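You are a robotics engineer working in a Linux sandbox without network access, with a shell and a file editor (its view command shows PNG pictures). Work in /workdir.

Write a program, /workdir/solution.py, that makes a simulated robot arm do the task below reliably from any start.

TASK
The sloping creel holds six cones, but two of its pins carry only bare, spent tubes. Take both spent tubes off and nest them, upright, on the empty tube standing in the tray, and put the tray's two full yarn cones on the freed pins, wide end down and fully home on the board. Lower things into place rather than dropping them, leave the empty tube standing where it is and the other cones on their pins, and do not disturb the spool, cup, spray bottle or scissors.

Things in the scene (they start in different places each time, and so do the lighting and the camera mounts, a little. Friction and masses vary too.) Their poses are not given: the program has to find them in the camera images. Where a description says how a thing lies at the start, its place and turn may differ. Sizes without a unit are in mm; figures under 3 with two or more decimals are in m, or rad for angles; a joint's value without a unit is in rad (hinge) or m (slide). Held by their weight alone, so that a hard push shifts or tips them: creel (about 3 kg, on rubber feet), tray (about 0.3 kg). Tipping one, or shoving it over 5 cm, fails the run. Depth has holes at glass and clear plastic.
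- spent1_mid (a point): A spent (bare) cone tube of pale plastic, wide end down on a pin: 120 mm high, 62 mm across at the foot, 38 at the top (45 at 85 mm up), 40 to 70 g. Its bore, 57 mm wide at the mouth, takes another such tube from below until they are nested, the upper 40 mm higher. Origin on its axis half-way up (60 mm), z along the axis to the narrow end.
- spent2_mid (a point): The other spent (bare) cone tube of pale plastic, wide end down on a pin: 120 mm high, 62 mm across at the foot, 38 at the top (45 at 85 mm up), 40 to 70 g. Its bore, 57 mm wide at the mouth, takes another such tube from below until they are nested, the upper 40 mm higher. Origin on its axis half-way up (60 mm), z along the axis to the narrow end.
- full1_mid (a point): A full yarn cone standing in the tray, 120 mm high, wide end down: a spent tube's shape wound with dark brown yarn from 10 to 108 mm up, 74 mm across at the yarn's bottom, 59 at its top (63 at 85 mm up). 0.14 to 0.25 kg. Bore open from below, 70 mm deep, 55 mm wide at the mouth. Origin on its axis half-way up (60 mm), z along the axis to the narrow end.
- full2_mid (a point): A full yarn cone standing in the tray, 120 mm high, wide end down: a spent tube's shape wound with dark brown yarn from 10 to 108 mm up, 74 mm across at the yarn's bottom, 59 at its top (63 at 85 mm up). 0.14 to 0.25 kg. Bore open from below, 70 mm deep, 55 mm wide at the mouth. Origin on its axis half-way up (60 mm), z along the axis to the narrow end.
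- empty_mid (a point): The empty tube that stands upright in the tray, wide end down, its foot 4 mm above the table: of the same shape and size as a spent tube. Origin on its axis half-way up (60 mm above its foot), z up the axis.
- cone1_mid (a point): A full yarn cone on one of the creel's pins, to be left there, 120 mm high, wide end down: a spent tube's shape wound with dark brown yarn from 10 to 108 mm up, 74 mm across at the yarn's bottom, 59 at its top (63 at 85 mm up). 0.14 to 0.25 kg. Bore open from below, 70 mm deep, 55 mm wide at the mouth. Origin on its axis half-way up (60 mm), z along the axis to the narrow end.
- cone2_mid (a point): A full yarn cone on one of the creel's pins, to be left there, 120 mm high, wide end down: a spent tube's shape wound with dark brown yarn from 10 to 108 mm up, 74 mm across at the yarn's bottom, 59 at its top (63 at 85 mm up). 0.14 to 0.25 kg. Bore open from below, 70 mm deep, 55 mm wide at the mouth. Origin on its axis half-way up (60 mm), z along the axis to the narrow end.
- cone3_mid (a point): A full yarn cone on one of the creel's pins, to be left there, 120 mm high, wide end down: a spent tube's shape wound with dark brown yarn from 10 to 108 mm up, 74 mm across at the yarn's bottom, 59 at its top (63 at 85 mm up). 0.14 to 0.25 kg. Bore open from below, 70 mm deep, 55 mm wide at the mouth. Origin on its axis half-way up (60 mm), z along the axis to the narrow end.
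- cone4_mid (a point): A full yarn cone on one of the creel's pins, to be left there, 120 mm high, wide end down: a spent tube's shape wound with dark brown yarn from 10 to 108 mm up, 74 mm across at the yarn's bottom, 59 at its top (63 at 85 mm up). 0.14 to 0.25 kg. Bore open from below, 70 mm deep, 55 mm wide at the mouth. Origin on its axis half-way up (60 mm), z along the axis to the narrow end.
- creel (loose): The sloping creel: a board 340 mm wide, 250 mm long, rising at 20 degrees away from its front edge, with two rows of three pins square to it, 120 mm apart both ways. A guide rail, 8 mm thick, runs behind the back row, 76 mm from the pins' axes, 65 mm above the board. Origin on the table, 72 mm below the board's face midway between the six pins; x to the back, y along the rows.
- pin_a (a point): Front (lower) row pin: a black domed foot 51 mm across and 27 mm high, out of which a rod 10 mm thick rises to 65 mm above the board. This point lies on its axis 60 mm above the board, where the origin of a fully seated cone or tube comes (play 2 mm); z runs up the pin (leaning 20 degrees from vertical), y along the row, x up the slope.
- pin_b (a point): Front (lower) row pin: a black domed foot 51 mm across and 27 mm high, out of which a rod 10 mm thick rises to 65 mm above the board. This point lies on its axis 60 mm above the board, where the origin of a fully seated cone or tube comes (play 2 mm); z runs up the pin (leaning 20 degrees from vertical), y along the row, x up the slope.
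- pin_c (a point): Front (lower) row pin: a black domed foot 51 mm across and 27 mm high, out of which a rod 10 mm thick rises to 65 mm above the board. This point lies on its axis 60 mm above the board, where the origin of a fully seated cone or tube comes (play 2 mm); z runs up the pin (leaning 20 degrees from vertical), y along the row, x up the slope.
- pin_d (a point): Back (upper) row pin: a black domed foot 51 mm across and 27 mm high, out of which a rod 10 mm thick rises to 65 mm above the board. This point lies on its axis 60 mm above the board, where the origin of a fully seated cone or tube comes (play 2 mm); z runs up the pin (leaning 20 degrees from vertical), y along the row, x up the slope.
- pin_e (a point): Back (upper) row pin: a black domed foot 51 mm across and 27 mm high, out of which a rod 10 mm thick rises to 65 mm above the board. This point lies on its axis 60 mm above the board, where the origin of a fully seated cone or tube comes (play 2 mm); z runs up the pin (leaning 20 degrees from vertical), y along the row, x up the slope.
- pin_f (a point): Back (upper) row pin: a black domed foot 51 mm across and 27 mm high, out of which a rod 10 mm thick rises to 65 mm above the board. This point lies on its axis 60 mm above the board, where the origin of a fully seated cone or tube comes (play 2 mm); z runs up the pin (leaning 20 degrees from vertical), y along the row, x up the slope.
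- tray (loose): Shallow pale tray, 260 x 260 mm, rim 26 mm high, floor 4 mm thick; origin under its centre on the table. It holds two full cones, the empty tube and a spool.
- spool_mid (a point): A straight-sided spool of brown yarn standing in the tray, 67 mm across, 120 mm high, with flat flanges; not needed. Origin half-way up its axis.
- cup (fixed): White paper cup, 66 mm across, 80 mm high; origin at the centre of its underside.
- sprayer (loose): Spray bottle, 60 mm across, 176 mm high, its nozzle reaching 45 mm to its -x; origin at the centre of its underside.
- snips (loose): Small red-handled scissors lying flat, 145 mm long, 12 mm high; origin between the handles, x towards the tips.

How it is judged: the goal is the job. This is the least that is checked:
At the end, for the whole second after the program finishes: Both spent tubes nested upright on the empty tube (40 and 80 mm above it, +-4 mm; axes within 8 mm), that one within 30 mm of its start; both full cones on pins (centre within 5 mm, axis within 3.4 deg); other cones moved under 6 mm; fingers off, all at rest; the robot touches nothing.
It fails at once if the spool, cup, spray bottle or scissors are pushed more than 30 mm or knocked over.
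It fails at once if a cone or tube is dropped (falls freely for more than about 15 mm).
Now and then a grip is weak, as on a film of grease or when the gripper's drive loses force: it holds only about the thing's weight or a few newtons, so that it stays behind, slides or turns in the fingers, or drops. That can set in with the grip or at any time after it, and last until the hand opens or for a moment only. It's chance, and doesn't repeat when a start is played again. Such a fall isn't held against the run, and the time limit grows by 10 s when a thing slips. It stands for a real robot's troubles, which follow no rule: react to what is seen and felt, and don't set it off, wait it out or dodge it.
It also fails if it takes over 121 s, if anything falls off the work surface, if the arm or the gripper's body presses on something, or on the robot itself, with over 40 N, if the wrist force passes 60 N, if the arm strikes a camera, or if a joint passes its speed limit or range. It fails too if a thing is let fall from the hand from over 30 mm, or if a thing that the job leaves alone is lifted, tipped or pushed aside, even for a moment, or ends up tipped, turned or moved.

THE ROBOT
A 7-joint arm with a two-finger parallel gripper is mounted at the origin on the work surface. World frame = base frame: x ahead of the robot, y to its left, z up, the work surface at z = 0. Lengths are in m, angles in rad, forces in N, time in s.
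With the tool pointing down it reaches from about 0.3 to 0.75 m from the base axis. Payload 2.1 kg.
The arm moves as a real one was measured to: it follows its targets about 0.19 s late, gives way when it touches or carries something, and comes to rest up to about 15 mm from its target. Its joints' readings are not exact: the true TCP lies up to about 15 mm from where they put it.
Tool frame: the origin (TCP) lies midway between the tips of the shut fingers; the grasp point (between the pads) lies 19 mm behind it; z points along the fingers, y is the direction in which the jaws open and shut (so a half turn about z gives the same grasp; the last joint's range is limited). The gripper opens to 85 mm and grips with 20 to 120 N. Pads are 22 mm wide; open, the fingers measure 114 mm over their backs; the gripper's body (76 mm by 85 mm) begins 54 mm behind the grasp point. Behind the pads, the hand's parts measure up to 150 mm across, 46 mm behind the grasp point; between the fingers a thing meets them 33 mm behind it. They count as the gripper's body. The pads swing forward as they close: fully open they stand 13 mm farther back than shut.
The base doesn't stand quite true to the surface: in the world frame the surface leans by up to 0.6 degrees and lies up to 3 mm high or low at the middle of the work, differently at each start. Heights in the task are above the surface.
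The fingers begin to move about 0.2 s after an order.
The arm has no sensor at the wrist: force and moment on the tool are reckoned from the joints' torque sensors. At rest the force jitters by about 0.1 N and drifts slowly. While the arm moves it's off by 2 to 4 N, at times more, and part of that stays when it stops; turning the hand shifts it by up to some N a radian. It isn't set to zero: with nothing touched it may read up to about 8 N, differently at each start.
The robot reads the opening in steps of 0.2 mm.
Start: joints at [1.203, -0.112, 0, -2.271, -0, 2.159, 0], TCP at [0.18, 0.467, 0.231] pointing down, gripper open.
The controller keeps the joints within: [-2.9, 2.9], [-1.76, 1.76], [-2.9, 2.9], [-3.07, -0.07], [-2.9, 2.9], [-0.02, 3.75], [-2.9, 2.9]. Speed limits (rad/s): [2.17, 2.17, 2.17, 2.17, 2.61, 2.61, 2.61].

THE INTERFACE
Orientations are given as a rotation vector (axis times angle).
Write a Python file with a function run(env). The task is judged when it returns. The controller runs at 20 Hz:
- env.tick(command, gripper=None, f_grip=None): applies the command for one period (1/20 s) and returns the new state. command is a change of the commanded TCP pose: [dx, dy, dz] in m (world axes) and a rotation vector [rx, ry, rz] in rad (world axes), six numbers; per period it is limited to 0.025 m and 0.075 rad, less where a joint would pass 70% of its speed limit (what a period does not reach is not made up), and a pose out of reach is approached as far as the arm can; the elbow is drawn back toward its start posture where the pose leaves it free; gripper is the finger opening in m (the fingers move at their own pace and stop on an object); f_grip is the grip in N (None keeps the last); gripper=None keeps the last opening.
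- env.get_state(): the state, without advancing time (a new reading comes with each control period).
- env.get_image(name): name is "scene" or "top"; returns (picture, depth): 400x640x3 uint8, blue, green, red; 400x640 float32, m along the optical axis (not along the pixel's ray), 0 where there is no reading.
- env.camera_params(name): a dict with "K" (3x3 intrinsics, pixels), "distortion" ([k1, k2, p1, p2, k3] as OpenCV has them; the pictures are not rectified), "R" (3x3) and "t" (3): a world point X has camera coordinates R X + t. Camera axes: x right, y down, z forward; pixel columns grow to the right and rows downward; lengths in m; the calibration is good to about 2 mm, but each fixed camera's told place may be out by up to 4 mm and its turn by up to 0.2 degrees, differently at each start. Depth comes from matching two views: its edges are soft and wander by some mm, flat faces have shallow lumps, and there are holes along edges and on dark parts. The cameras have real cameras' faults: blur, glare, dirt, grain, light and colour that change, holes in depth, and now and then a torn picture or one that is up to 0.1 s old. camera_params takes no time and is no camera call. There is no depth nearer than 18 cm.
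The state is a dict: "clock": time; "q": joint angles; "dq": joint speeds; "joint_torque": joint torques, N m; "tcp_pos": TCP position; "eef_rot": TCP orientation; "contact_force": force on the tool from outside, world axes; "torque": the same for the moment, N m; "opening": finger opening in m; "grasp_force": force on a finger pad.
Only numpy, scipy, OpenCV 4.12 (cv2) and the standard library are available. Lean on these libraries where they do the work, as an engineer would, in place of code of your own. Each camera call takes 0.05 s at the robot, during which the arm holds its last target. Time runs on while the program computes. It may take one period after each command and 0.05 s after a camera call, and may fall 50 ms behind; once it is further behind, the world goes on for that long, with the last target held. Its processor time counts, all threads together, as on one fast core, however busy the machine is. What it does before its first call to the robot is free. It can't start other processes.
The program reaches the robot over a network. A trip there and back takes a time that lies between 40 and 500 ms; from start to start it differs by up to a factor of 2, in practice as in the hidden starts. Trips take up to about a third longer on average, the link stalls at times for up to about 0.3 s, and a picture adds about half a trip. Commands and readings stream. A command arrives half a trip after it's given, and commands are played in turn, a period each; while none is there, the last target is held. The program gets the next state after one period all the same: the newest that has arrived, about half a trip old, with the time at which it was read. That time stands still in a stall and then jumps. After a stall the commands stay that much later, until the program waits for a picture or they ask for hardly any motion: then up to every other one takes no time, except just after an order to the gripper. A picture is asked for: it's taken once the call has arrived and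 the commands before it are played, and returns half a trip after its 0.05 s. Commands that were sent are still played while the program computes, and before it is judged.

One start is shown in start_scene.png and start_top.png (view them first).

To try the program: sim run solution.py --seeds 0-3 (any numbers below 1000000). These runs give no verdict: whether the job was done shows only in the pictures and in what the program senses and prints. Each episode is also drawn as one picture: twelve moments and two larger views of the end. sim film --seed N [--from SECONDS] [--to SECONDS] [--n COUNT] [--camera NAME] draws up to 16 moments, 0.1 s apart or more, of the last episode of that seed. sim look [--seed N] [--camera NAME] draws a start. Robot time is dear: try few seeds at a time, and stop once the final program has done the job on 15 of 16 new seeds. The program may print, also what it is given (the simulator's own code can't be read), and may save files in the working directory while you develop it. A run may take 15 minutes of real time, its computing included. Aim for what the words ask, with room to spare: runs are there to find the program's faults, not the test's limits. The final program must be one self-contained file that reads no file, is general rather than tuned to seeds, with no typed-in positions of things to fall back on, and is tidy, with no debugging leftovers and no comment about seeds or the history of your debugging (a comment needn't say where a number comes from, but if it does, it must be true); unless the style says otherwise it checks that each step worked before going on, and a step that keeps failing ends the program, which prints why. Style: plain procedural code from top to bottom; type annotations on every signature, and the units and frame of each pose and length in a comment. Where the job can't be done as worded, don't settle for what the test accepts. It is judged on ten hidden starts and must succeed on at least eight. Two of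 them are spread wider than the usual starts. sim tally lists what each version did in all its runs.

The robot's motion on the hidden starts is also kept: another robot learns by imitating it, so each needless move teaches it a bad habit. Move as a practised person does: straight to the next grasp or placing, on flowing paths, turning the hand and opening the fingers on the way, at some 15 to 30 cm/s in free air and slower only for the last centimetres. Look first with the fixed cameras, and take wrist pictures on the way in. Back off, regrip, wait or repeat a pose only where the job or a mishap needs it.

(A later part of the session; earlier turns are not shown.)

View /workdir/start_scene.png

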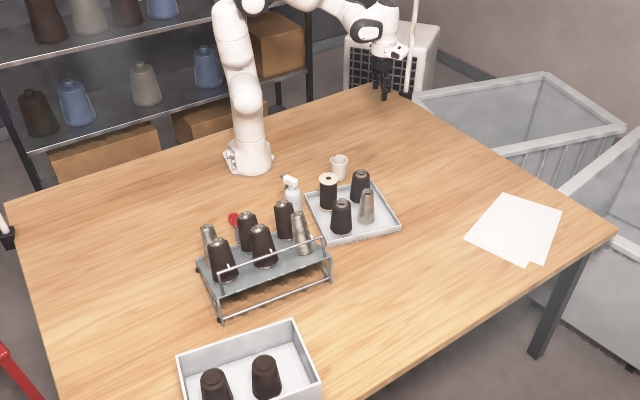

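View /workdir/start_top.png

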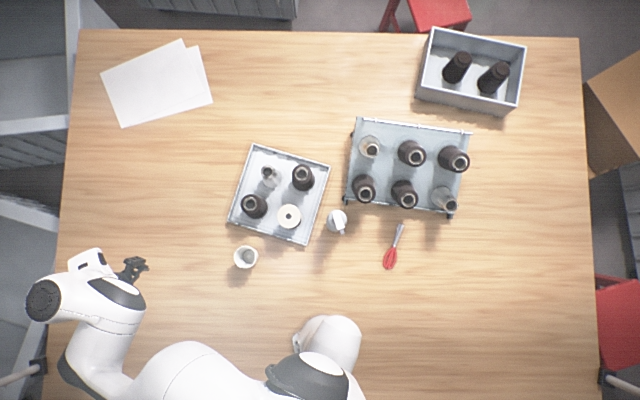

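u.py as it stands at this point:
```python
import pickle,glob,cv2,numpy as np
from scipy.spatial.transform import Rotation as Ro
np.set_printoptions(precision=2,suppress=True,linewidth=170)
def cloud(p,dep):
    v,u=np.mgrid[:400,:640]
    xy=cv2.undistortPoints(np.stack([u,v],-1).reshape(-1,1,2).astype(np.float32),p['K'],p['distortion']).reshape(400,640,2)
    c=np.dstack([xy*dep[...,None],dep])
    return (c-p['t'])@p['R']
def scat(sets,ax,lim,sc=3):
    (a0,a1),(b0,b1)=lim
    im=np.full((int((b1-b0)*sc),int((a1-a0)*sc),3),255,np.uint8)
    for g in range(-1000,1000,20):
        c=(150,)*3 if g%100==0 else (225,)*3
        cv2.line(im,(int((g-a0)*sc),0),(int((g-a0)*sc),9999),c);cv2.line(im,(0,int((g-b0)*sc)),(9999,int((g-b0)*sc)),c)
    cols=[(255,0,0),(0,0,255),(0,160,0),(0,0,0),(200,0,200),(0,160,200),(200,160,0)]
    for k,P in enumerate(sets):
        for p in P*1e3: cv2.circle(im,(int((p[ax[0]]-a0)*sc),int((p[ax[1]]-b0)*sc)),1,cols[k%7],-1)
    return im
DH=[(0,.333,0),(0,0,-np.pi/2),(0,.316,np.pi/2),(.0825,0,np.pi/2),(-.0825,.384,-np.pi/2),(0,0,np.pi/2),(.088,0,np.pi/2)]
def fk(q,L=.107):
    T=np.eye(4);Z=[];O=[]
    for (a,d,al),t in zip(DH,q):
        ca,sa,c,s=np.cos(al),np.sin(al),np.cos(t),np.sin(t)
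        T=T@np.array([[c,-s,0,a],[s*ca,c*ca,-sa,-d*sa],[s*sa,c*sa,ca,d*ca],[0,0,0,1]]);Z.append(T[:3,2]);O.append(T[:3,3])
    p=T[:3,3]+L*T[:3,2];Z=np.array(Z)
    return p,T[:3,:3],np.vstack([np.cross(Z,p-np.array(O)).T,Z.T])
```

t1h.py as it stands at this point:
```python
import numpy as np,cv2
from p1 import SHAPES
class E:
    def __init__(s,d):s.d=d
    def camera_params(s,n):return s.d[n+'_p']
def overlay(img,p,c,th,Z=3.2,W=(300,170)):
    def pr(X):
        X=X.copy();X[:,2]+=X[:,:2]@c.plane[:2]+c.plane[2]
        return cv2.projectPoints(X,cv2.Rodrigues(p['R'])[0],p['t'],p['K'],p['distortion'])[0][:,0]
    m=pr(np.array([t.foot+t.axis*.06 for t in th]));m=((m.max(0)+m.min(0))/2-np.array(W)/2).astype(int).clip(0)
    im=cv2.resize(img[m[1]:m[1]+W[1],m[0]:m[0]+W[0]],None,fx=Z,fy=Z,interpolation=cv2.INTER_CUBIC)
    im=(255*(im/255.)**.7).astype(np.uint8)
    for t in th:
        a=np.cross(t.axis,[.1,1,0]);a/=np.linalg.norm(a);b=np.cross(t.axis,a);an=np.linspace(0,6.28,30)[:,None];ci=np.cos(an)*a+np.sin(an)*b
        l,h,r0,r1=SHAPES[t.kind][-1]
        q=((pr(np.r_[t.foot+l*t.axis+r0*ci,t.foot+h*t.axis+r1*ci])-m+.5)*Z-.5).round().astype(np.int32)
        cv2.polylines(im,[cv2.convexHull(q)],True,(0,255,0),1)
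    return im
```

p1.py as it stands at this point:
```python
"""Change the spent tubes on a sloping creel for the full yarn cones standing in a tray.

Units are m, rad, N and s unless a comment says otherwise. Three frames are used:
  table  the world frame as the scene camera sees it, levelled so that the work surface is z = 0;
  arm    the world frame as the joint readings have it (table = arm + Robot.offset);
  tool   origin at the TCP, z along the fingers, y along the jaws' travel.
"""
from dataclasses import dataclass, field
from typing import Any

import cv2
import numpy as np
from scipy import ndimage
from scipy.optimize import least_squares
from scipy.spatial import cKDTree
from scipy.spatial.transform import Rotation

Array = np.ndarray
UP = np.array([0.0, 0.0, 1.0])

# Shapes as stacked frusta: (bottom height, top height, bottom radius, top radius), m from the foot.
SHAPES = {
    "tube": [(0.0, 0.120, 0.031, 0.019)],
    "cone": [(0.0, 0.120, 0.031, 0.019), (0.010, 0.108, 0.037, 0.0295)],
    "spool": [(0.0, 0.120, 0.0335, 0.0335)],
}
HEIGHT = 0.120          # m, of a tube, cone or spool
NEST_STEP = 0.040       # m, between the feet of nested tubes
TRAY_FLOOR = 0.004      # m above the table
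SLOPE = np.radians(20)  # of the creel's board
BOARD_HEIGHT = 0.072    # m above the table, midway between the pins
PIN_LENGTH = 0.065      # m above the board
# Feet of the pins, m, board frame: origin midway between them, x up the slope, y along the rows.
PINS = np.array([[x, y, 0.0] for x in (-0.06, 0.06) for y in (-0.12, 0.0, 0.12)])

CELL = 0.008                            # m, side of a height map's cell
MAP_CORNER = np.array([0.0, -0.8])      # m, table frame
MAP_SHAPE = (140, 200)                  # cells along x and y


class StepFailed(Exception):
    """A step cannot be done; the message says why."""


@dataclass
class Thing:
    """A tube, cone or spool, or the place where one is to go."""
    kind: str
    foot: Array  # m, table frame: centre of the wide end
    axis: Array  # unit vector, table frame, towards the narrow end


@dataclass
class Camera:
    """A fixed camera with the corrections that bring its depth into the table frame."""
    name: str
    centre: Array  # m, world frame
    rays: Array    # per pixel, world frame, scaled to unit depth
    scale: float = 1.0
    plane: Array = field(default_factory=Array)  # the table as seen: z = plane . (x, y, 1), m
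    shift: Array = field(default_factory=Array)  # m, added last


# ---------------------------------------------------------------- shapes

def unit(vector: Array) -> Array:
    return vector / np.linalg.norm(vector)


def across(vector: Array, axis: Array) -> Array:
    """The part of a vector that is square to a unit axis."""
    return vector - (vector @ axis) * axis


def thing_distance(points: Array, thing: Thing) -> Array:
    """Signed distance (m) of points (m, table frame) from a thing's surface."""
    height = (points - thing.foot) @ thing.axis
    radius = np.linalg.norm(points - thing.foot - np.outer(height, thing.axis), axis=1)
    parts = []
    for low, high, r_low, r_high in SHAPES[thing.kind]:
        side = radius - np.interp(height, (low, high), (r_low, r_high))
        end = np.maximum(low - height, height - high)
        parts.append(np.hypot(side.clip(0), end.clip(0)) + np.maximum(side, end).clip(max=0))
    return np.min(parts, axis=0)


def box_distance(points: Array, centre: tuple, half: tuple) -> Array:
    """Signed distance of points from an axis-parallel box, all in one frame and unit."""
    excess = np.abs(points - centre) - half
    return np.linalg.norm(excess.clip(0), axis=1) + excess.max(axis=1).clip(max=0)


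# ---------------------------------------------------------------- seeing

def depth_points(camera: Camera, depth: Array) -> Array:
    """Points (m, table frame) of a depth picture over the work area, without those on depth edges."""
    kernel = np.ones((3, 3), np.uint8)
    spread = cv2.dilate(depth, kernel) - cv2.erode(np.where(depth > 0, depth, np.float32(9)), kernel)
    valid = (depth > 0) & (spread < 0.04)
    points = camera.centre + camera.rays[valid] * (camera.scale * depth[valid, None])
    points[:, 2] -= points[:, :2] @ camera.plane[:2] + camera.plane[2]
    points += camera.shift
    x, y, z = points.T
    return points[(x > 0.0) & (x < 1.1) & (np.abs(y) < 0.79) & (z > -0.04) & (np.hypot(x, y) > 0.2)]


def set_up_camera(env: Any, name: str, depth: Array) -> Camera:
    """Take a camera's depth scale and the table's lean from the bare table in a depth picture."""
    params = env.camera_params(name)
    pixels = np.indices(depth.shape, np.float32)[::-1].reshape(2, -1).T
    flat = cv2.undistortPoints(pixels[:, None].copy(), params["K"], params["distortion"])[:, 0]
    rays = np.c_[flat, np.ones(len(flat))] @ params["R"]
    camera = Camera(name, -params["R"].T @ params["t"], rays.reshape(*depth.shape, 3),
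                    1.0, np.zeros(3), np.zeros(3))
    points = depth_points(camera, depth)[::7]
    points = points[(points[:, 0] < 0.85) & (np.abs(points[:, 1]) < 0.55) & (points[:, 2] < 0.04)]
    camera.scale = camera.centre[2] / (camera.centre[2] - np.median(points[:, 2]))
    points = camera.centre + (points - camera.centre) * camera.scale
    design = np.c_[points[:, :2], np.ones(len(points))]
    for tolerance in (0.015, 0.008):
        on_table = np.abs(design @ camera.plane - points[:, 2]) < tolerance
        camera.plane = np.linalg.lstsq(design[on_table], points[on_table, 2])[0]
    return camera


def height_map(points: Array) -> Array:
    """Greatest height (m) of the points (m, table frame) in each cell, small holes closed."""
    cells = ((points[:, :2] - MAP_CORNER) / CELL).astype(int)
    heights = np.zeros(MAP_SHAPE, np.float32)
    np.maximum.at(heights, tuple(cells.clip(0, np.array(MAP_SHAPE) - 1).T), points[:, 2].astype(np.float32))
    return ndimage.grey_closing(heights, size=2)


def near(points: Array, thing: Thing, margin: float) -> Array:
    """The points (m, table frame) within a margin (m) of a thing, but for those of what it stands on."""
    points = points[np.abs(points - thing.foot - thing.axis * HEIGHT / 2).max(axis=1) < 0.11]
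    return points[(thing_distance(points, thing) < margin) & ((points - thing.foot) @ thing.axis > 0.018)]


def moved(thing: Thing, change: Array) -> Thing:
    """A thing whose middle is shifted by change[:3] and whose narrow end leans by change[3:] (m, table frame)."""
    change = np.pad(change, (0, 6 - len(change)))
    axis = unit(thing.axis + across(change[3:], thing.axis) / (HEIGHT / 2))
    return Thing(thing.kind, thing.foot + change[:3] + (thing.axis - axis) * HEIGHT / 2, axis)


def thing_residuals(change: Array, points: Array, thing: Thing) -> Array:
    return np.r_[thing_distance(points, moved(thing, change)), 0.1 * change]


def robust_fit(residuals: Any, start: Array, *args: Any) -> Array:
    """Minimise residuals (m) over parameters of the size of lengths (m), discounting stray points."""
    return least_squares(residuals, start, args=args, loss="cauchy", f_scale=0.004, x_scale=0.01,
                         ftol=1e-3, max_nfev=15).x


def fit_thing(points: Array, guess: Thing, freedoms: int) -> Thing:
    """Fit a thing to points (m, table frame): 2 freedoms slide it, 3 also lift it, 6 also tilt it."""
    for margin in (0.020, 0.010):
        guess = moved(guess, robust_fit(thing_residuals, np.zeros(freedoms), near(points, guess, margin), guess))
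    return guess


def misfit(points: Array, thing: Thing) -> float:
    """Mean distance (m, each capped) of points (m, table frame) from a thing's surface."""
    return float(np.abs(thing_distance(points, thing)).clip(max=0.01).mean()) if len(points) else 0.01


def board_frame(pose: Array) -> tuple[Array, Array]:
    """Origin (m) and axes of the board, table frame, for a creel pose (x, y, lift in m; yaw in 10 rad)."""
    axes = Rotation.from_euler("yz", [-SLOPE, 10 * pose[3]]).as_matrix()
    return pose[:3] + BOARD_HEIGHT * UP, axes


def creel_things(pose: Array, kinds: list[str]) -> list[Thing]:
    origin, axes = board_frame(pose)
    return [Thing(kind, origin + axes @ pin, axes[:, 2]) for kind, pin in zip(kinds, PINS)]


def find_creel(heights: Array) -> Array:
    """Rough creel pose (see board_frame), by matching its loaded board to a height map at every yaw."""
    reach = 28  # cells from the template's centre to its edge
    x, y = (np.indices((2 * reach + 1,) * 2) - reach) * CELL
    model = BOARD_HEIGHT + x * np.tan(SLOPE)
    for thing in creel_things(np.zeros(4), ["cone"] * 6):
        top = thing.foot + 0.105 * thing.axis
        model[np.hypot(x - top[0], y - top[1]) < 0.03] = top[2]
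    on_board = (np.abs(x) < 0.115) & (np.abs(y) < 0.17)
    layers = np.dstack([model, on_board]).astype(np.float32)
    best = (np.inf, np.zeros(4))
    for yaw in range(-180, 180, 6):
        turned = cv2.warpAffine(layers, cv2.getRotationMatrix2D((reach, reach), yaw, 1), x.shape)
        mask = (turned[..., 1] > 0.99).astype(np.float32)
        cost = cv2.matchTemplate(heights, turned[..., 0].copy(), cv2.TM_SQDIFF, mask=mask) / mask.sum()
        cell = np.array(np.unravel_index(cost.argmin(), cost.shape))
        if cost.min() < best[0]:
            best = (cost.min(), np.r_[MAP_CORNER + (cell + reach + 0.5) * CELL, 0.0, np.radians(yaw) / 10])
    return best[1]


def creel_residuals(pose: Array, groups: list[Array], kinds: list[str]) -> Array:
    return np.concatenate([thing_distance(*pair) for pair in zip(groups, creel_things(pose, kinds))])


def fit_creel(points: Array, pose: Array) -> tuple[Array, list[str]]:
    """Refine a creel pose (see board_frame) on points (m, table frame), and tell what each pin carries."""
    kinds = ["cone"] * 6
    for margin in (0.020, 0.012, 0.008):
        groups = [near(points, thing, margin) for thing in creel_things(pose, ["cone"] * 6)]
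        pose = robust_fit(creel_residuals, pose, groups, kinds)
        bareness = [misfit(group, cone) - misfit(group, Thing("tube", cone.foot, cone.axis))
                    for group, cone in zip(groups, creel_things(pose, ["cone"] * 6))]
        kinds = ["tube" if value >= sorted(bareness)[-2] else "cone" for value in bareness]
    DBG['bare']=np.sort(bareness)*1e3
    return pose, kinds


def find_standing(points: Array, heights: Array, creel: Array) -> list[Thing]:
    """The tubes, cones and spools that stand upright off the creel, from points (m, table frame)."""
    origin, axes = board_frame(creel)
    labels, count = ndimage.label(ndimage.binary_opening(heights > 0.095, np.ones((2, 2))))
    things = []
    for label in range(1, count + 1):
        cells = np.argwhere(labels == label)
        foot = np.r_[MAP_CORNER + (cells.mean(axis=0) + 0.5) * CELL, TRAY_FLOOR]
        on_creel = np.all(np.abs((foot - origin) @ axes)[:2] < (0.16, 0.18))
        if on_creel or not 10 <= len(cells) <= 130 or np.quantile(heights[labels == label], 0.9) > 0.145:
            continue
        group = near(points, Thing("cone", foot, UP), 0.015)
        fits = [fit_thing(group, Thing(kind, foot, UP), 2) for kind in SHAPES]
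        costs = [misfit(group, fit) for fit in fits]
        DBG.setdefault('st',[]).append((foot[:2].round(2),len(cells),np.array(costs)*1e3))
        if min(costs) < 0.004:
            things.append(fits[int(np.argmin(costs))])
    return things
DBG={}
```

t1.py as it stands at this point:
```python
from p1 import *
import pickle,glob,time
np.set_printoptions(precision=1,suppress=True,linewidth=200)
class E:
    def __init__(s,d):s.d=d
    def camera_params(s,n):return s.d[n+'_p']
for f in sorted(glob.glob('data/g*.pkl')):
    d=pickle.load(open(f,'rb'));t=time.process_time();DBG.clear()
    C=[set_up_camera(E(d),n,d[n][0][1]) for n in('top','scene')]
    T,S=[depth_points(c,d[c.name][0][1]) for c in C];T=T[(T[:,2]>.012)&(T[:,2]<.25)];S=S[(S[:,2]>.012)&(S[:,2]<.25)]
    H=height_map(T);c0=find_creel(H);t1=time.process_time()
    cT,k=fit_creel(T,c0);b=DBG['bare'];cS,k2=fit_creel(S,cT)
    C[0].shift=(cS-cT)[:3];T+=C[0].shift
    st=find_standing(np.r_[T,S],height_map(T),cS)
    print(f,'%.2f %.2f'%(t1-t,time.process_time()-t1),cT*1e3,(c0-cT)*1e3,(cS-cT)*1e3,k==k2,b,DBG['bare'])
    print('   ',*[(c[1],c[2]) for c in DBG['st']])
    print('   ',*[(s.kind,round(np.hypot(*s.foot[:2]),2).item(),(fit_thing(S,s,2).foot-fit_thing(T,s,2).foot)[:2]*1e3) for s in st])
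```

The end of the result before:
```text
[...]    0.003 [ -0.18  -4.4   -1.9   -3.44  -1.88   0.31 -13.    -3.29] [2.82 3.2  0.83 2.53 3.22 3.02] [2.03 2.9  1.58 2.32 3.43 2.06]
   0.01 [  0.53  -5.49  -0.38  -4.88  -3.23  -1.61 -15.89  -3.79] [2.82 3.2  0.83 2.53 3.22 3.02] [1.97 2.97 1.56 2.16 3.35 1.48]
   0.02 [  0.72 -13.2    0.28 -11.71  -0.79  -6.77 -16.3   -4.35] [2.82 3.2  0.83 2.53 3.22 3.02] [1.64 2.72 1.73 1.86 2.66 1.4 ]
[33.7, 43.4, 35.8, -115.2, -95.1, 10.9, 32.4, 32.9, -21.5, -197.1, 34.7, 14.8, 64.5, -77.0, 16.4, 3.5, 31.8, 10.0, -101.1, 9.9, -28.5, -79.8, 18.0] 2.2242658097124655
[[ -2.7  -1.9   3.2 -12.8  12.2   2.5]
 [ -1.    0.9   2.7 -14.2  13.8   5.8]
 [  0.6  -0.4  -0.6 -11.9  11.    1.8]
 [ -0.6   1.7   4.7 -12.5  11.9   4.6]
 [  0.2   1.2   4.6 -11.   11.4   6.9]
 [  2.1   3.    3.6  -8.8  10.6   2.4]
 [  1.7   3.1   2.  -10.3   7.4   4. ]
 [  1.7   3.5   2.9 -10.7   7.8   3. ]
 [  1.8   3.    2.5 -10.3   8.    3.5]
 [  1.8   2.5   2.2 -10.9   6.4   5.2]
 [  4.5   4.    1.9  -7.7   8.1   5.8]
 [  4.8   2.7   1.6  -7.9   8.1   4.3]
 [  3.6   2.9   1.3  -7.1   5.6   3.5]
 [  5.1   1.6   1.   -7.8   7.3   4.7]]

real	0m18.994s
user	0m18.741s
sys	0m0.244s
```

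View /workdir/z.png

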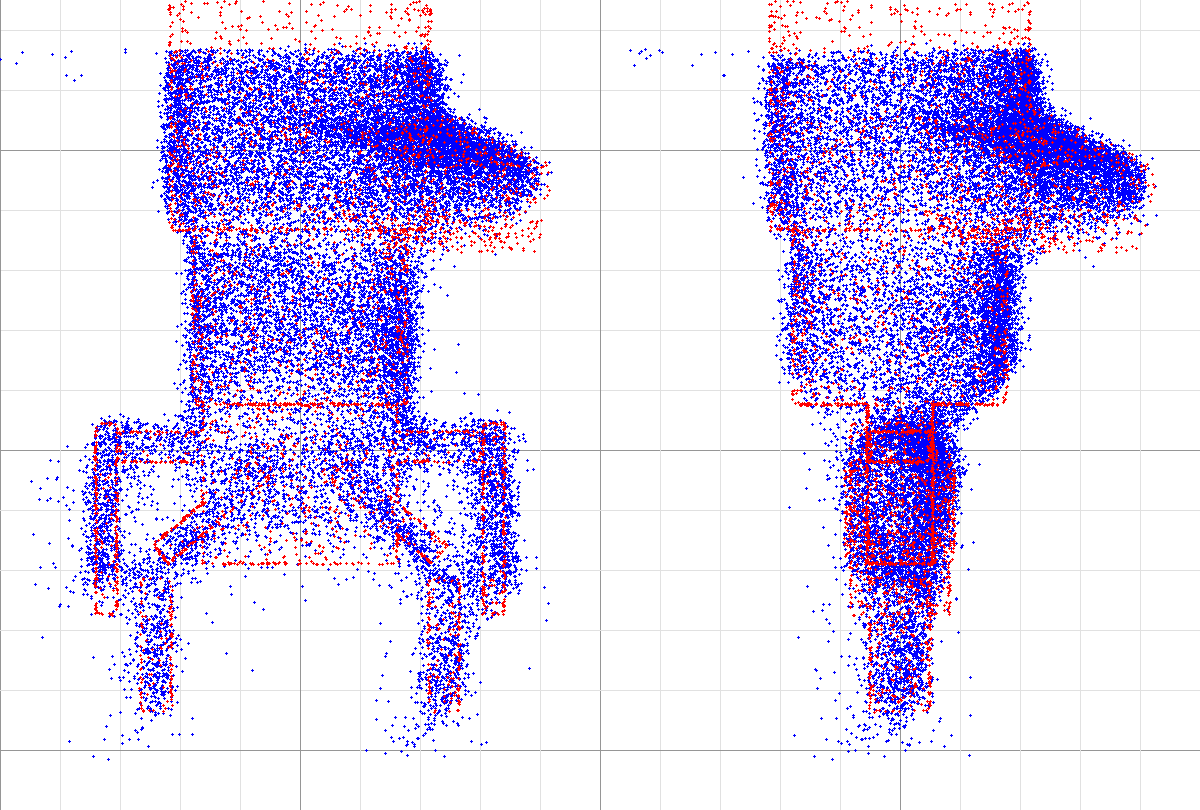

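```bash
cd /workdir; cat > a2.py <<'E'
from u import *
from scipy.optimize import least_squares
d=pickle.load(open(sorted(glob.glob('data/p*.pkl'))[0],'rb'));L=d['log']
Q0=d['shots'][0]['s']['q'];LT=.107+.1734
ends={s['i']-1:s['s'] for s in d['shots'][1:]}
def ik(k):
    q=Q0.copy();Q=[];Js=[]
    for i,(p,r,st) in enumerate(L):
        for it in range(2):
            x,R,J=fk(q,LT);e=np.r_[p-x,(Ro.from_rotvec(r)*Ro.from_matrix(R).inv()).as_rotvec()];Ji=np.linalg.pinv(J)
            q=q+Ji@e+(it==0)*k*(np.eye(7)-Ji@J)@((Q0-q)*[0,0,1,0,0,0,0])
        Q.append(q);Js.append(J)
    return np.array(Q),np.array(Js)
for k in(.02,.035,.05,.07,.1):
    Q,Js=ik(k);print(k,np.std([Q[i]-ends[i]['q'] for i in ends],0)*1e3)
    if k==.05:
        for i in ends:print(((ends[i]['q']-Q[i])*1e3).round(),((Q[i-20]-Q[i-28])*1e3).round(),((Q[i]-Q[i-20])*1e3).round())
    for w in(.003,.01,.02,.04):
        s=np.zeros(7);A=[];b=[]
        for i in range(1,len(L)):
            s=np.clip(s+(Q[i]-Q[i-1])/w,-1,1)
            if i in ends:
                st=L[i][2];W=np.r_[1,1,1,.2,.2,.2]
                b.append(W*np.r_[st['tcp_pos']-L[i][0],(Ro.from_rotvec(st['eef_rot'])*Ro.from_rotvec(L[i][1]).inv()).as_rotvec()]);A.append(W[:,None]*np.c_[Js[i]*s,np.eye(6)[:,2]])
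        A=np.vstack(A);b=np.concatenate(b);c=np.linalg.lstsq(A,b)[0]
        print('  ',w,c*1e3,(A@c-b).reshape(-1,6).std(0)*1e3)
E
python3 a2.py
```

```text
0.02 [20.29 18.81 19.39 26.06 17.94 20.07 18.15]
   0.003 [-10.48  -3.3  -12.32  -3.92  -4.13  -1.06  -9.01  -2.98] [2.33 2.82 1.46 2.44 3.29 2.41]
   0.01 [ -2.38  -7.57  -4.4   -8.04 -14.68  -3.59 -16.11  -3.57] [1.86 1.79 1.42 1.86 2.8  1.06]
   0.02 [ -1.27 -14.19  -2.11 -16.98 -19.34 -11.68 -15.65  -3.51] [1.18 1.15 1.35 1.12 1.64 0.61]
   0.04 [ -0.21 -15.6   -0.57 -20.14 -20.24 -16.   -14.31  -3.27] [0.8  0.95 1.31 1.   1.15 0.71]
0.035 [18.02 18.3  18.75 25.91 19.28 19.56 16.45]
   0.003 [-13.98  -5.04 -16.36  -5.24  -2.32  -1.85  -9.66  -3.14] [2.16 2.6  1.59 2.43 3.25 2.35]
   0.01 [  2.02  -9.07  -0.66  -9.42 -10.7   -4.05 -15.16  -3.65] [1.79 1.86 1.33 2.15 2.9  1.3 ]
   0.02 [ -4.2  -14.53  -4.91 -17.86 -22.02 -12.26 -15.73  -3.41] [1.2  0.94 1.18 0.97 1.48 0.81]
   0.04 [ -0.43 -15.57  -0.99 -20.46 -21.9  -16.2  -13.9   -3.22] [0.82 0.99 1.26 1.2  1.2  0.77]
0.05 [36.99 18.13 38.36 25.85 20.23 19.33 16.55]
[ 68. -12. -66. -25.   5.  26.  11.] [-84.  43. -19.  99.   6. -57. -13.] [-72.   1.  70.  -0.   7.   0.  -5.]
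[ 94.  -9. -96. -20. -13.  11. -17.] [-96.  78. -13.  80.  17.  -4. 121.] [-82.  -1.  85.  -0.  -8.   0.   6.]
[ 43.  -8. -43. -18.  -2.  11.  16.] [  -7.   -0.    7.   -0.   -1.    0. -136.] [-3. -0.  4. -0. -0.  0.  0.]
[ 22.  -8. -21. -18.  -0.  11.  16.] [  -4.    0.    4.    0.   -0.   -0. -226.] [ 7. -0. -8. -0.  1.  0. -0.]
[ 55.  32. -56.  34.   0. -15. -17.] [-39.  -1.   7.  -1.   0.   0. 105.] [-41.   0.  41.  -0.   1.   0.  -1.]
[ 89.  29. -88.  33. -37. -21.   3.] [-75.   0.  -3. -31.  45. 101.  86.] [-66.   1.  64.   0.  14.  -1.  -9.]
[ 81.  15. -80.  17. -36. -18.   8.] [-16.  10.  18.  11.   3.  -1.   0.] [-30.   0.  29.   0.   5.  -1.  -4.]
[ 70.  20. -69.  24. -33. -20.   1.] [-5. -4. 11. -5. -1.  2.  7.] [-12.   0.  12.   0.   2.  -0.  -2.]
[ 49.  28. -49.  30. -31. -17.  -4.] [-14.  -2.  10.  -2.   4.  -1. 230.] [ 9.  0. -9. -0. -2.  0.  1.]
[  8.  -9. -11. -24.  24.  23. -25.] [  16.   73.  -13.  115.  -10. -135.  209.] [ 18.  -0. -19.  -0.   2.   0.  -1.]
[ -6.  -9.   3. -24.  21.  21. -24.] [  4.   0.  -4.   0.   0.  -0. 195.] [-4. -0.  5. -0. -0.  0.  0.]
[-17. -15.  26. -33.  -1.  25.  22.] [   2.   36.   -6.   57.    0.  -21. -119.] [ 24.  -1. -36.  -0.  19.   0.  -9.]
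[ -7.  27.  15.  28. -25. -23.  25.] [  -0. -185.  -10. -188.    1.    2.  -11.] [ 5.  0. -4. -0. -2.  0.  1.]
   0.003 [  4.05  -6.33   2.96  -6.41  -0.45  -2.77 -10.46  -3.32] [1.85 2.67 1.65 2.58 3.31 2.25]
   0.01 [  1.98  -9.66  -0.81 -10.07  -9.71  -4.2  -15.48  -3.68] [1.74 2.06 1.25 2.19 2.87 1.3 ]
   0.02 [ -7.3  -14.54  -7.81 -18.14 -23.13 -12.36 -16.06  -3.38] [1.19 0.98 1.11 0.77 1.37 0.89]
   0.04 [ -0.03 -15.49  -0.59 -20.53 -22.08 -16.19 -13.64  -3.21] [0.87 1.2  1.23 1.42 1.28 0.8 ]
0.07 [53.27 18.05 55.18 25.81 21.17 19.18 17.2 ]
   0.003 [  2.94  -7.39   1.87  -7.62   0.54  -3.73 -10.19  -3.5 ] [1.71 2.59 1.62 2.55 3.23 2.21]
   0.01 [  1.24  -9.93  -1.27 -10.46 -10.51  -4.22 -16.05  -3.69] [1.71 2.28 1.18 2.13 2.79 1.13]
   0.02 [ -8.85 -14.47  -9.54 -18.27 -22.78 -12.4  -16.17  -3.36] [1.25 1.28 1.07 0.84 1.37 0.88]
   0.04 [  0.48 -15.39  -0.23 -20.52 -21.18 -16.09 -13.56  -3.21] [0.92 1.45 1.22 1.63 1.37 0.81]
0.1 [67.13 18.01 69.49 25.78 22.07 19.09 18.07]
   0.003 [  3.01  -8.13   1.92  -8.64   0.93  -4.47 -10.35  -3.64] [1.68 2.61 1.54 2.55 3.14 2.18]
   0.01 [  0.31  -9.99  -1.8  -10.67 -11.75  -4.16 -16.58  -3.68] [1.7  2.43 1.13 2.   2.7  0.94]
   0.02 [ -4.94 -14.41  -6.27 -18.41 -22.02 -12.49 -15.58  -3.35] [1.38 1.59 1.04 1.2  1.53 0.75]
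   0.04 [  0.83 -15.25  -0.21 -20.42 -19.5  -15.92 -13.64  -3.22] [0.98 1.67 1.21 1.8  1.46 0.8 ]
```

```bash
cd /workdir; python3 - <<'E'
s=open('p1.py').read()
s=s.replace("DBG={}\n","")
s=s.replace('''def depth_points(camera: Camera, depth: Array) -> Array:
    """Points (m, table frame) of a depth picture over the work area, without those on depth edges."""''','''def depth_points(camera: Camera, depth: Array, max_step: float = np.inf) -> Array:
    """Points (m, table frame) of a depth picture over the work area, but for those on edges over max_step (m)."""''').replace("spread < 0.04","spread < max_step")
s=s[:s.index("def near(")]+'''def near(points: Array, thing: Thing, margin: float, lowest: float = 0.025) -> Array:
    """The points (m, table frame) within a margin (m) of a thing, from `lowest` (m) above its foot upwards."""
    points = points[np.abs(points - middle(thing)).max(axis=1) < 0.08 + margin]
    return points[(thing_distance(points, thing) < margin) & ((points - thing.foot) @ thing.axis > lowest)]


def surface_errors(points: Array, thing: Thing) -> Array:
    """How far (m) depth points (m, table frame) are from where the thing would put them.

    Depth rounds things off by about a millimetre, and dips into the open top."""
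    distance = thing_distance(points, thing) + 0.001
    return np.where((points - thing.foot) @ thing.axis > 0.095, distance.clip(0), distance)


def moved(thing: Thing, change: Array) -> Thing:
    """A thing shifted across its axis (change[:2]), leant (change[2:4]) and slid along it (change[4]), all in m."""
    change = np.pad(change, (0, 5 - len(change)))
    sideways = cross_axes(thing.axis)
    axis = unit(thing.axis + change[2:4] @ sideways / (HEIGHT / 2))
    centre = middle(thing) + change[:2] @ sideways + change[4] * thing.axis
    return Thing(thing.kind, centre - axis * HEIGHT / 2, axis)


def thing_residuals(change: Array, points: Array, thing: Thing) -> Array:
    return np.r_[surface_errors(points, moved(thing, change)), 0.1 * change]


def robust_fit(residuals: Callable, start: Array, *args: Any) -> Array:
    """Minimise residuals (m) over parameters of the size of lengths (m), discounting stray points."""
    return least_squares(residuals, start, args=args, loss="cauchy", f_scale=0.005, x_scale=0.01,
                         ftol=1e-3, max_nfev=15).x


def fit_thing(points: Array, guess: Thing, freedoms: int, lowest: float = 0.025) -> Thing:
    """Fit a thing to points (m, table frame) with the first 2, 4 or 5 of the freedoms of `moved`."""
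    for margin in (0.020, 0.012):
        group = near(points, guess, margin, lowest)
        guess = moved(guess, robust_fit(thing_residuals, np.zeros(freedoms), group, guess))
    return guess


'''+s[s.index("def board_frame"):s.index("def creel_residuals")]+'''def creel_residuals(pose: Array, groups: list[Array], kinds: list[str]) -> Array:
    return np.concatenate([surface_errors(*pair) for pair in zip(groups, creel_things(pose, kinds))])


def fit_creel(points: Array, pose: Array, kinds: list[str]) -> Array:
    """Refine a creel pose (see board_frame) on the points (m, table frame) of what its pins carry."""
    for margin in (0.022, 0.012):
        groups = [near(points, thing, margin) for thing in creel_things(pose, kinds)]
        pose = robust_fit(creel_residuals, pose, groups, kinds)
    return pose


def top_size(points: Array, place: Thing) -> tuple[float, float]:
    """Radius and height (m) of the top of what is in a place, from the top camera's points (m, table frame)."""
    top = near(points, Thing("spool", place.foot, place.axis), 0.015, 0.09)
    if len(top) < 20:
        return 0.0, 0.0
    flat = top @ cross_axes(place.axis).T
    radius = np.linalg.norm(flat - flat.mean(axis=0), axis=1)
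    return float(np.quantile(radius, 0.8)), float(np.median((top - place.foot) @ place.axis))


def find_tray_things(top: Array, creel: Array) -> list[Thing]:
    """The tray's tube, two cones and spool, roughly, from the top camera's points (m, table frame)."""
    heights = height_map(top)
    origin, axes = board_frame(creel)
    labels, count = ndimage.label(ndimage.binary_opening(heights > 0.095, np.ones((2, 2))))
    places = []
    for label in range(1, count + 1):
        cells = np.argwhere(labels == label)
        foot = np.r_[MAP_CORNER + (cells.mean(axis=0) + 0.5) * CELL, TRAY_FLOOR]
        on_creel = np.all(np.abs((foot - origin) @ axes)[:2] < (0.16, 0.18))
        if not on_creel and 12 <= len(cells) <= 100 and np.quantile(heights[labels == label], 0.9) < 0.145:
            places.append(Thing("cone", foot, UP))
    if len(places) < 4:
        raise StepFailed("the four things in the tray are not to be seen")
    groups = list(combinations(places, 4))
    group = groups[np.argmin([pdist([thing.foot for thing in group]).max() for group in groups])]
    radii, tops = np.array([top_size(top, place) for place in group]).T
    group[tops.argmax()].kind = "spool"
    group[radii.argmin()].kind = "tube"
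    DBG['tray']=(np.sort(radii)*1e3,np.sort(tops)*1e3)
    if sum(thing.kind == "cone" for thing in group) != 2 or pdist([thing.foot for thing in group]).max() > 0.3:
        raise StepFailed("the things in the tray cannot be told apart")
    return list(group)


def raised(points: Array) -> Array:
    """The points (m, table frame) that lie above the table and no higher than a loaded creel."""
    return points[(points[:, 2] > 0.012) & (points[:, 2] < 0.225)]


def survey(env: Any, top_depth: Array, scene_depth: Array) -> Scene:
    """Find the creel, the tray's things and the obstacles in a depth picture from each camera."""
    top_camera, camera = set_up_camera(env, "top", top_depth), set_up_camera(env, "scene", scene_depth)
    top, side = raised(depth_points(top_camera, top_depth)), raised(depth_points(camera, scene_depth))
    creel = fit_creel(top, find_creel(height_map(top)), ["cone"] * 6)
    radii = [top_size(top, place)[0] for place in creel_things(creel, ["cone"] * 6)]
    DBG['radii']=np.sort(radii)*1e3
    if min(radii) == 0:
        raise StepFailed("no creel with six loaded pins is to be seen")
    kinds = ["tube" if radius <= sorted(radii)[1] else "cone" for radius in radii]
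    creel = fit_creel(top, creel, kinds)
    camera.shift[:2] = (creel - fit_creel(side, creel, kinds))[:2]
    points = np.r_[top, side + camera.shift]
    on_pins = creel_things(fit_creel(points, creel, kinds), kinds)
    in_tray = [fit_thing(points, thing, 2) for thing in find_tray_things(top, creel)]
    solid = raised(np.r_[depth_points(top_camera, top_depth, 0.03), depth_points(camera, scene_depth, 0.03)])
    solid = thinned(solid)
    for thing in on_pins + in_tray:
        solid = solid[thing_distance(solid, thing) > 0.015]
    return Scene(top_camera, camera, solid, on_pins, in_tray)


def thinned(points: Array) -> Array:
    """One point (m) to each cube of side CELL, lone points left out."""
    points = points[np.unique(np.round(points / CELL) @ (1.0, 1e3, 1e6), return_index=True)[1]]
    return points[cKDTree(points).query(points, 6)[0][:, -1] < 2 * CELL]


def hand_residuals(offset: Array, points: Array, rot: Rotation) -> Array:
    return hand_distance(rot.apply(points - offset, inverse=True))


def locate_hand(robot: Robot, points: Array) -> None:
    """Update the offset of the true hand from the joints' reading, from the scene camera's points (m, table frame)."""
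    rot = Rotation.from_rotvec(robot.state["eef_rot"])
    lowest = -0.02 if robot.state["opening"] > 0.08 else -0.115  # m, tool z: the model's fingers are wide open
    points = points[np.abs(points - robot.state["tcp_pos"]).max(axis=1) < 0.3] - robot.state["tcp_pos"]
    offset = robot.offset
    for margin in (0.035, 0.015, 0.010):
        local = rot.apply(points - offset, inverse=True)
        points = points[(local[:, 2] > -0.235) & (local[:, 2] < lowest) & (hand_distance(local) < margin)]
        if len(points) < 150:
            return
        offset = robust_fit(hand_residuals, offset, points[::2], rot)
    print('hand',len(points),offset*1e3,np.abs(hand_residuals(offset,points,rot)).mean()*1e3)
    robot.aim = robot.aim + offset - robot.offset
    robot.offset = offset
DBG={}
'''
s=s.replace("from typing import Any","from itertools import combinations\nfrom typing import Any, Callable").replace("from scipy.spatial.transform","from scipy.spatial.distance import pdist\nfrom scipy.spatial.transform").replace("import Rotation","import Rotation, Slerp")
s=s.replace('''(x, y, lift in m; yaw in 10 rad)''','(x and y in m, yaw in tens of rad)').replace("10 * pose[3]","10 * pose[2]").replace("return pose[:3] + BOARD_HEIGHT * UP, axes","return np.r_[pose[:2], BOARD_HEIGHT], axes").replace("np.zeros(4)","np.zeros(3)").replace("CELL, 0.0, np.radians","CELL, np.radians")
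s=s.replace('''    scale: float = 1.0
    plane: Array = field(default_factory=Array)  #''','''    scale: float   # factor on the depth
    plane: Array   #''').replace("Array = field(default_factory=Array)  # m, added","Array   # m, added")
s=s.replace('''# ---------------------------------------------------------------- shapes
''','''@dataclass
class Scene:
    top_camera: Camera
    camera: Camera
    solid: Array  # m, table frame: points on everything but the things below
    on_pins: list[Thing]
    in_tray: list[Thing]


@dataclass
class Robot:
    env: Any
    state: dict
    aim: Array          # m, table frame: where the TCP is wanted
    aim_rot: Rotation   # tool to table frame, as wanted
    command: Array      # m, arm frame: the TCP's commanded place
    command_rot: Rotation
    offset: Array       # m: table frame minus arm frame, near the hand
    bias: Array         # m and rad, arm frame: where the arm settles minus where it is sent
    sent: list = field(default_factory=list)


# ---------------------------------------------------------------- shapes
''')
s=s.replace('''def thing_distance''','''def cross_axes(axis: Array) -> Array:
    """Two unit vectors (rows) square to a unit axis and to each other."""
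    first = unit(across(np.eye(3)[np.abs(axis).argmin()], axis))
    return np.array([first, np.cross(axis, first)])


def middle(thing: Thing) -> Array:
    """The point (m, table frame) half-way up a thing's axis."""
    return thing.foot + thing.axis * HEIGHT / 2


def thing_points(thing: Thing, rings: int = 8) -> Array:
    """Points (m, table frame) on a thing's surface."""
    angles = np.linspace(0, 2 * np.pi, 12, endpoint=False)
    circle = np.c_[np.cos(angles), np.sin(angles)] @ cross_axes(thing.axis)
    low, high, r_low, r_high = SHAPES[thing.kind][-1]
    return np.vstack([thing.foot + height * thing.axis + np.interp(height, (low, high), (r_low, r_high)) * circle
                      for height in np.linspace(0, HEIGHT, rings)])


def thing_distance''',1)
s=s.replace('''# ---------------------------------------------------------------- seeing
''','''def hand_distance(points: Array) -> Array:
    """Signed distance (m) of points (m, tool frame) from the wrist and the open gripper, as depth shows them."""
    x, y, z = points.T
    round_part = np.c_[np.hypot(x, y), np.zeros(len(z)), z]
    half = np.c_[x, np.abs(y), z]
    return np.min([
        box_distance(round_part, (0, 0, -0.2367), (0.0434, 1, 0.0633)),                     # wrist
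        box_distance(points @ LUG_AXES, (-0.0215, 0, -0.1971), (0.04, 0.0347, 0.0148)),     # lug on the wrist
        box_distance(round_part, (0, 0, -0.1476), (0.0358, 1, 0.0324)),                     # gripper's body
        box_distance(points, (0, 0, -0.095), (0.011, 0.0324, 0.033)),                       # palm
        box_distance(half, (0, 0.04, -0.101), (0.01, 0.02, 0.005)),                         # outer knuckles
        box_distance(half, (0, 0.0645, -0.079), (0.0164, 0.0035, 0.03)),                    # outer links
        box_distance(half @ LINK_AXES, (0, -0.0285, -0.0798), (0.018, 0.022, 0.004)),       # inner links
        box_distance(half, (0, 0.048, -0.035), (0.01, 0.005, 0.022)),                       # fingertips
    ], axis=0)


# ---------------------------------------------------------------- seeing
''')
s=s.replace('''CELL = 0.008 ''','''LUG_AXES = Rotation.from_euler("yz", [-0.337, np.pi / 4]).as_matrix()  # in the tool frame
LINK_AXES = Rotation.from_euler("x", 0.7).as_matrix()                  # in the tool frame

CELL = 0.008 ''')
open('p2.py','w').write(s)
E
cat > t1.py <<'E'
from p2 import *
from t1h import E
import pickle,glob,time
np.set_printoptions(precision=1,suppress=True,linewidth=200)
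for f in sorted(glob.glob('data/g*.pkl')):
  d=pickle.load(open(f,'rb'));F=[]
  for k in(0,1,2):
    t=time.process_time()
    s=survey(E(d),d['top'][k][1],d['scene'][k][1]);F.append([t.foot for t in s.on_pins+sorted(s.in_tray,key=lambda t:t.foot@[1,.3,0])])
  print('%.2f'%(time.process_time()-t),len(s.solid),DBG['radii'],*DBG['tray'],s.camera.shift*1e3,np.ptp(F,axis=0).max().round(4),pdist([t.foot for t in s.in_tray]).min().round(3),end=' ')
  r=Robot(None,d['state'],np.zeros(3),None,None,None,np.zeros(3),None);locate_hand(r,depth_points(s.camera,d['scene'][0][1]))
E
OMP_NUM_THREADS=1 python3 t1.py
```

```text
0.38 5123 [18.2 18.6 24.8 25.3 25.9 25.9] [18.1 25.5 26.9 28.9] [105.5 105.8 106.7 117.5] [-5.7  5.8  0. ] 0.0022 0.1 hand 1042 [-9.   3.1  0.2] 3.495967567555983
0.37 5365 [18.1 18.8 25.3 25.5 26.2 26.5] [18.7 24.9 24.9 28. ] [104.9 107.5 107.6 118.4] [14.2 -7.   0. ] 0.0025 0.101 hand 1020 [-0.9  3.5  2.2] 3.2565212546093307
0.37 5507 [17.8 17.9 25.2 25.9 26.  26.5] [18.2 25.1 25.4 29.3] [104.2 106.1 107.4 118.2] [-0.9  1.9  0. ] 0.0041 0.094 hand 880 [-6.6 -0.9 -3.1] 3.1334235647716926
0.37 5462 [18.3 19.  25.  25.3 25.9 27.2] [18.1 25.  25.6 29.1] [104.6 105.8 107.6 118. ] [ 7.1 -5.   0. ] 0.0019 0.101 hand 1063 [-9.3  1.3  0.9] 3.367550963670319
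0.38 5297 [18.  18.8 24.7 24.9 25.6 26.1] [17.6 25.4 25.5 29.3] [103.9 105.8 106.7 118.2] [-1.7  1.6  0. ] 0.0015 0.103 hand 1014 [-5.1 -4.9  3.8] 3.1309599168193434
0.36 5087 [18.7 18.9 25.4 25.6 25.8 26.3] [19.  25.  26.3 29.3] [102.7 106.6 107.4 118.3] [ 5.5 -3.   0. ] 0.0012 0.101 hand 1061 [1.4 1.3 1.2] 3.282521781782055
0.36 5366 [17.9 18.2 24.4 25.2 26.1 26.9] [19.4 24.9 25.6 29.2] [103.9 106.2 108.1 119.1] [ 1.7 -0.7  0. ] 0.0021 0.102 hand 955 [-7.  -0.7  2.3] 3.274053882644841
0.37 5487 [17.8 18.7 24.4 25.4 25.5 26.1] [19.1 25.2 25.7 28.2] [105.7 106.4 106.5 117.9] [ 1.9 -4.3  0. ] 0.0014 0.099 hand 1064 [-7.8  1.1 -0.6] 3.329195336693449
0.37 5222 [18.1 18.8 25.5 25.8 26.  26.3] [19.5 24.2 26.2 28.8] [103.  105.7 107.  117.7] [-1.   1.7  0. ] 0.0022 0.1 hand 936 [-9.3 -0.3  5.7] 3.4873123313931433
0.37 5459 [17.3 17.8 25.6 26.  26.1 26.4] [18.5 25.  26.3 31. ] [104.5 106.2 107.  116.6] [ 7.5 -3.5  0. ] 0.0038 0.103 hand 885 [-0.7 -0.9  3.1] 3.0477113607536963
0.37 5225 [18.2 18.9 24.3 24.4 25.3 25.5] [18.2 25.  25.2 28.6] [103.3 106.  107.2 118.4] [-2.8 -6.   0. ] 0.0015 0.103 hand 1028 [-6.  -1.2 -0.3] 3.359338210164326
0.39 5331 [17.6 18.9 24.5 25.6 25.7 26.6] [17.7 24.7 26.  28.6] [104.8 107.2 108.8 118. ] [-6.7  1.5  0. ] 0.0018 0.1 hand 1005 [-1.5 -4.   4.2] 3.196092212242809
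0.37 4978 [18.5 19.4 25.6 26.  26.1 26.1] [17.8 25.4 25.9 30.3] [104.9 106.5 108.1 118.2] [0.9 0.6 0. ] 0.0019 0.106 hand 1010 [-2.8  0.8  0.5] 3.265174954199996
0.37 5350 [17.7 19.8 24.6 24.8 25.4 25.9] [18.1 24.8 24.9 29.3] [104.2 106.3 107.  119.4] [-5.2  2.3  0. ] 0.0016 0.1 hand 1060 [-3.4 -0.3  5.6] 3.115559787835585
0.37 5489 [18.1 19.3 24.7 25.  25.4 25.4] [19.7 25.1 25.3 28.9] [102.6 107.  107.6 117.7] [ 1.7 -1.   0. ] 0.0019 0.094 hand 945 [-7.5  2.2  7.9] 3.131298687909014
0.37 5109 [18.4 18.7 24.9 25.6 26.1 26.5] [18.3 25.2 25.9 28.8] [104.2 107.4 107.6 118.2] [-5.   2.3  0. ] 0.0029 0.103 hand 1040 [-5.5  2.8  2.2] 3.109785006095132
0.38 5359 [17.  18.3 24.8 25.2 25.6 25.8] [18.1 25.5 25.9 28.5] [104.1 107.1 107.4 118.7] [-4.3 -9.6  0. ] 0.0021 0.096 hand 1029 [-6.8 -2.2  3.6] 2.8611257339158485
0.37 5321 [17.8 18.2 25.8 25.9 26.4 26.4] [17.6 24.6 26.2 29.3] [103.7 106.3 107.3 116.1] [-6.5  4.7  0. ] 0.0017 0.09 hand 1049 [-9.9  5.2 -3.3] 3.2126716152284547
0.38 5244 [18.7 19.  25.1 25.2 25.5 25.6] [18.7 24.5 25.6 29.5] [104.  106.4 107.2 118.1] [7.4 3.  0. ] 0.0019 0.105 hand 937 [-2.8  7.6  4.3] 3.0887164145499346
0.39 5274 [18.  18.4 25.2 25.4 25.6 26. ] [19.6 25.2 26.5 29.1] [104.6 106.7 106.9 118.5] [-2.2 -2.6  0. ] 0.0014 0.093 hand 985 [-0.6 -1.1  1.2] 3.13770985060464
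```

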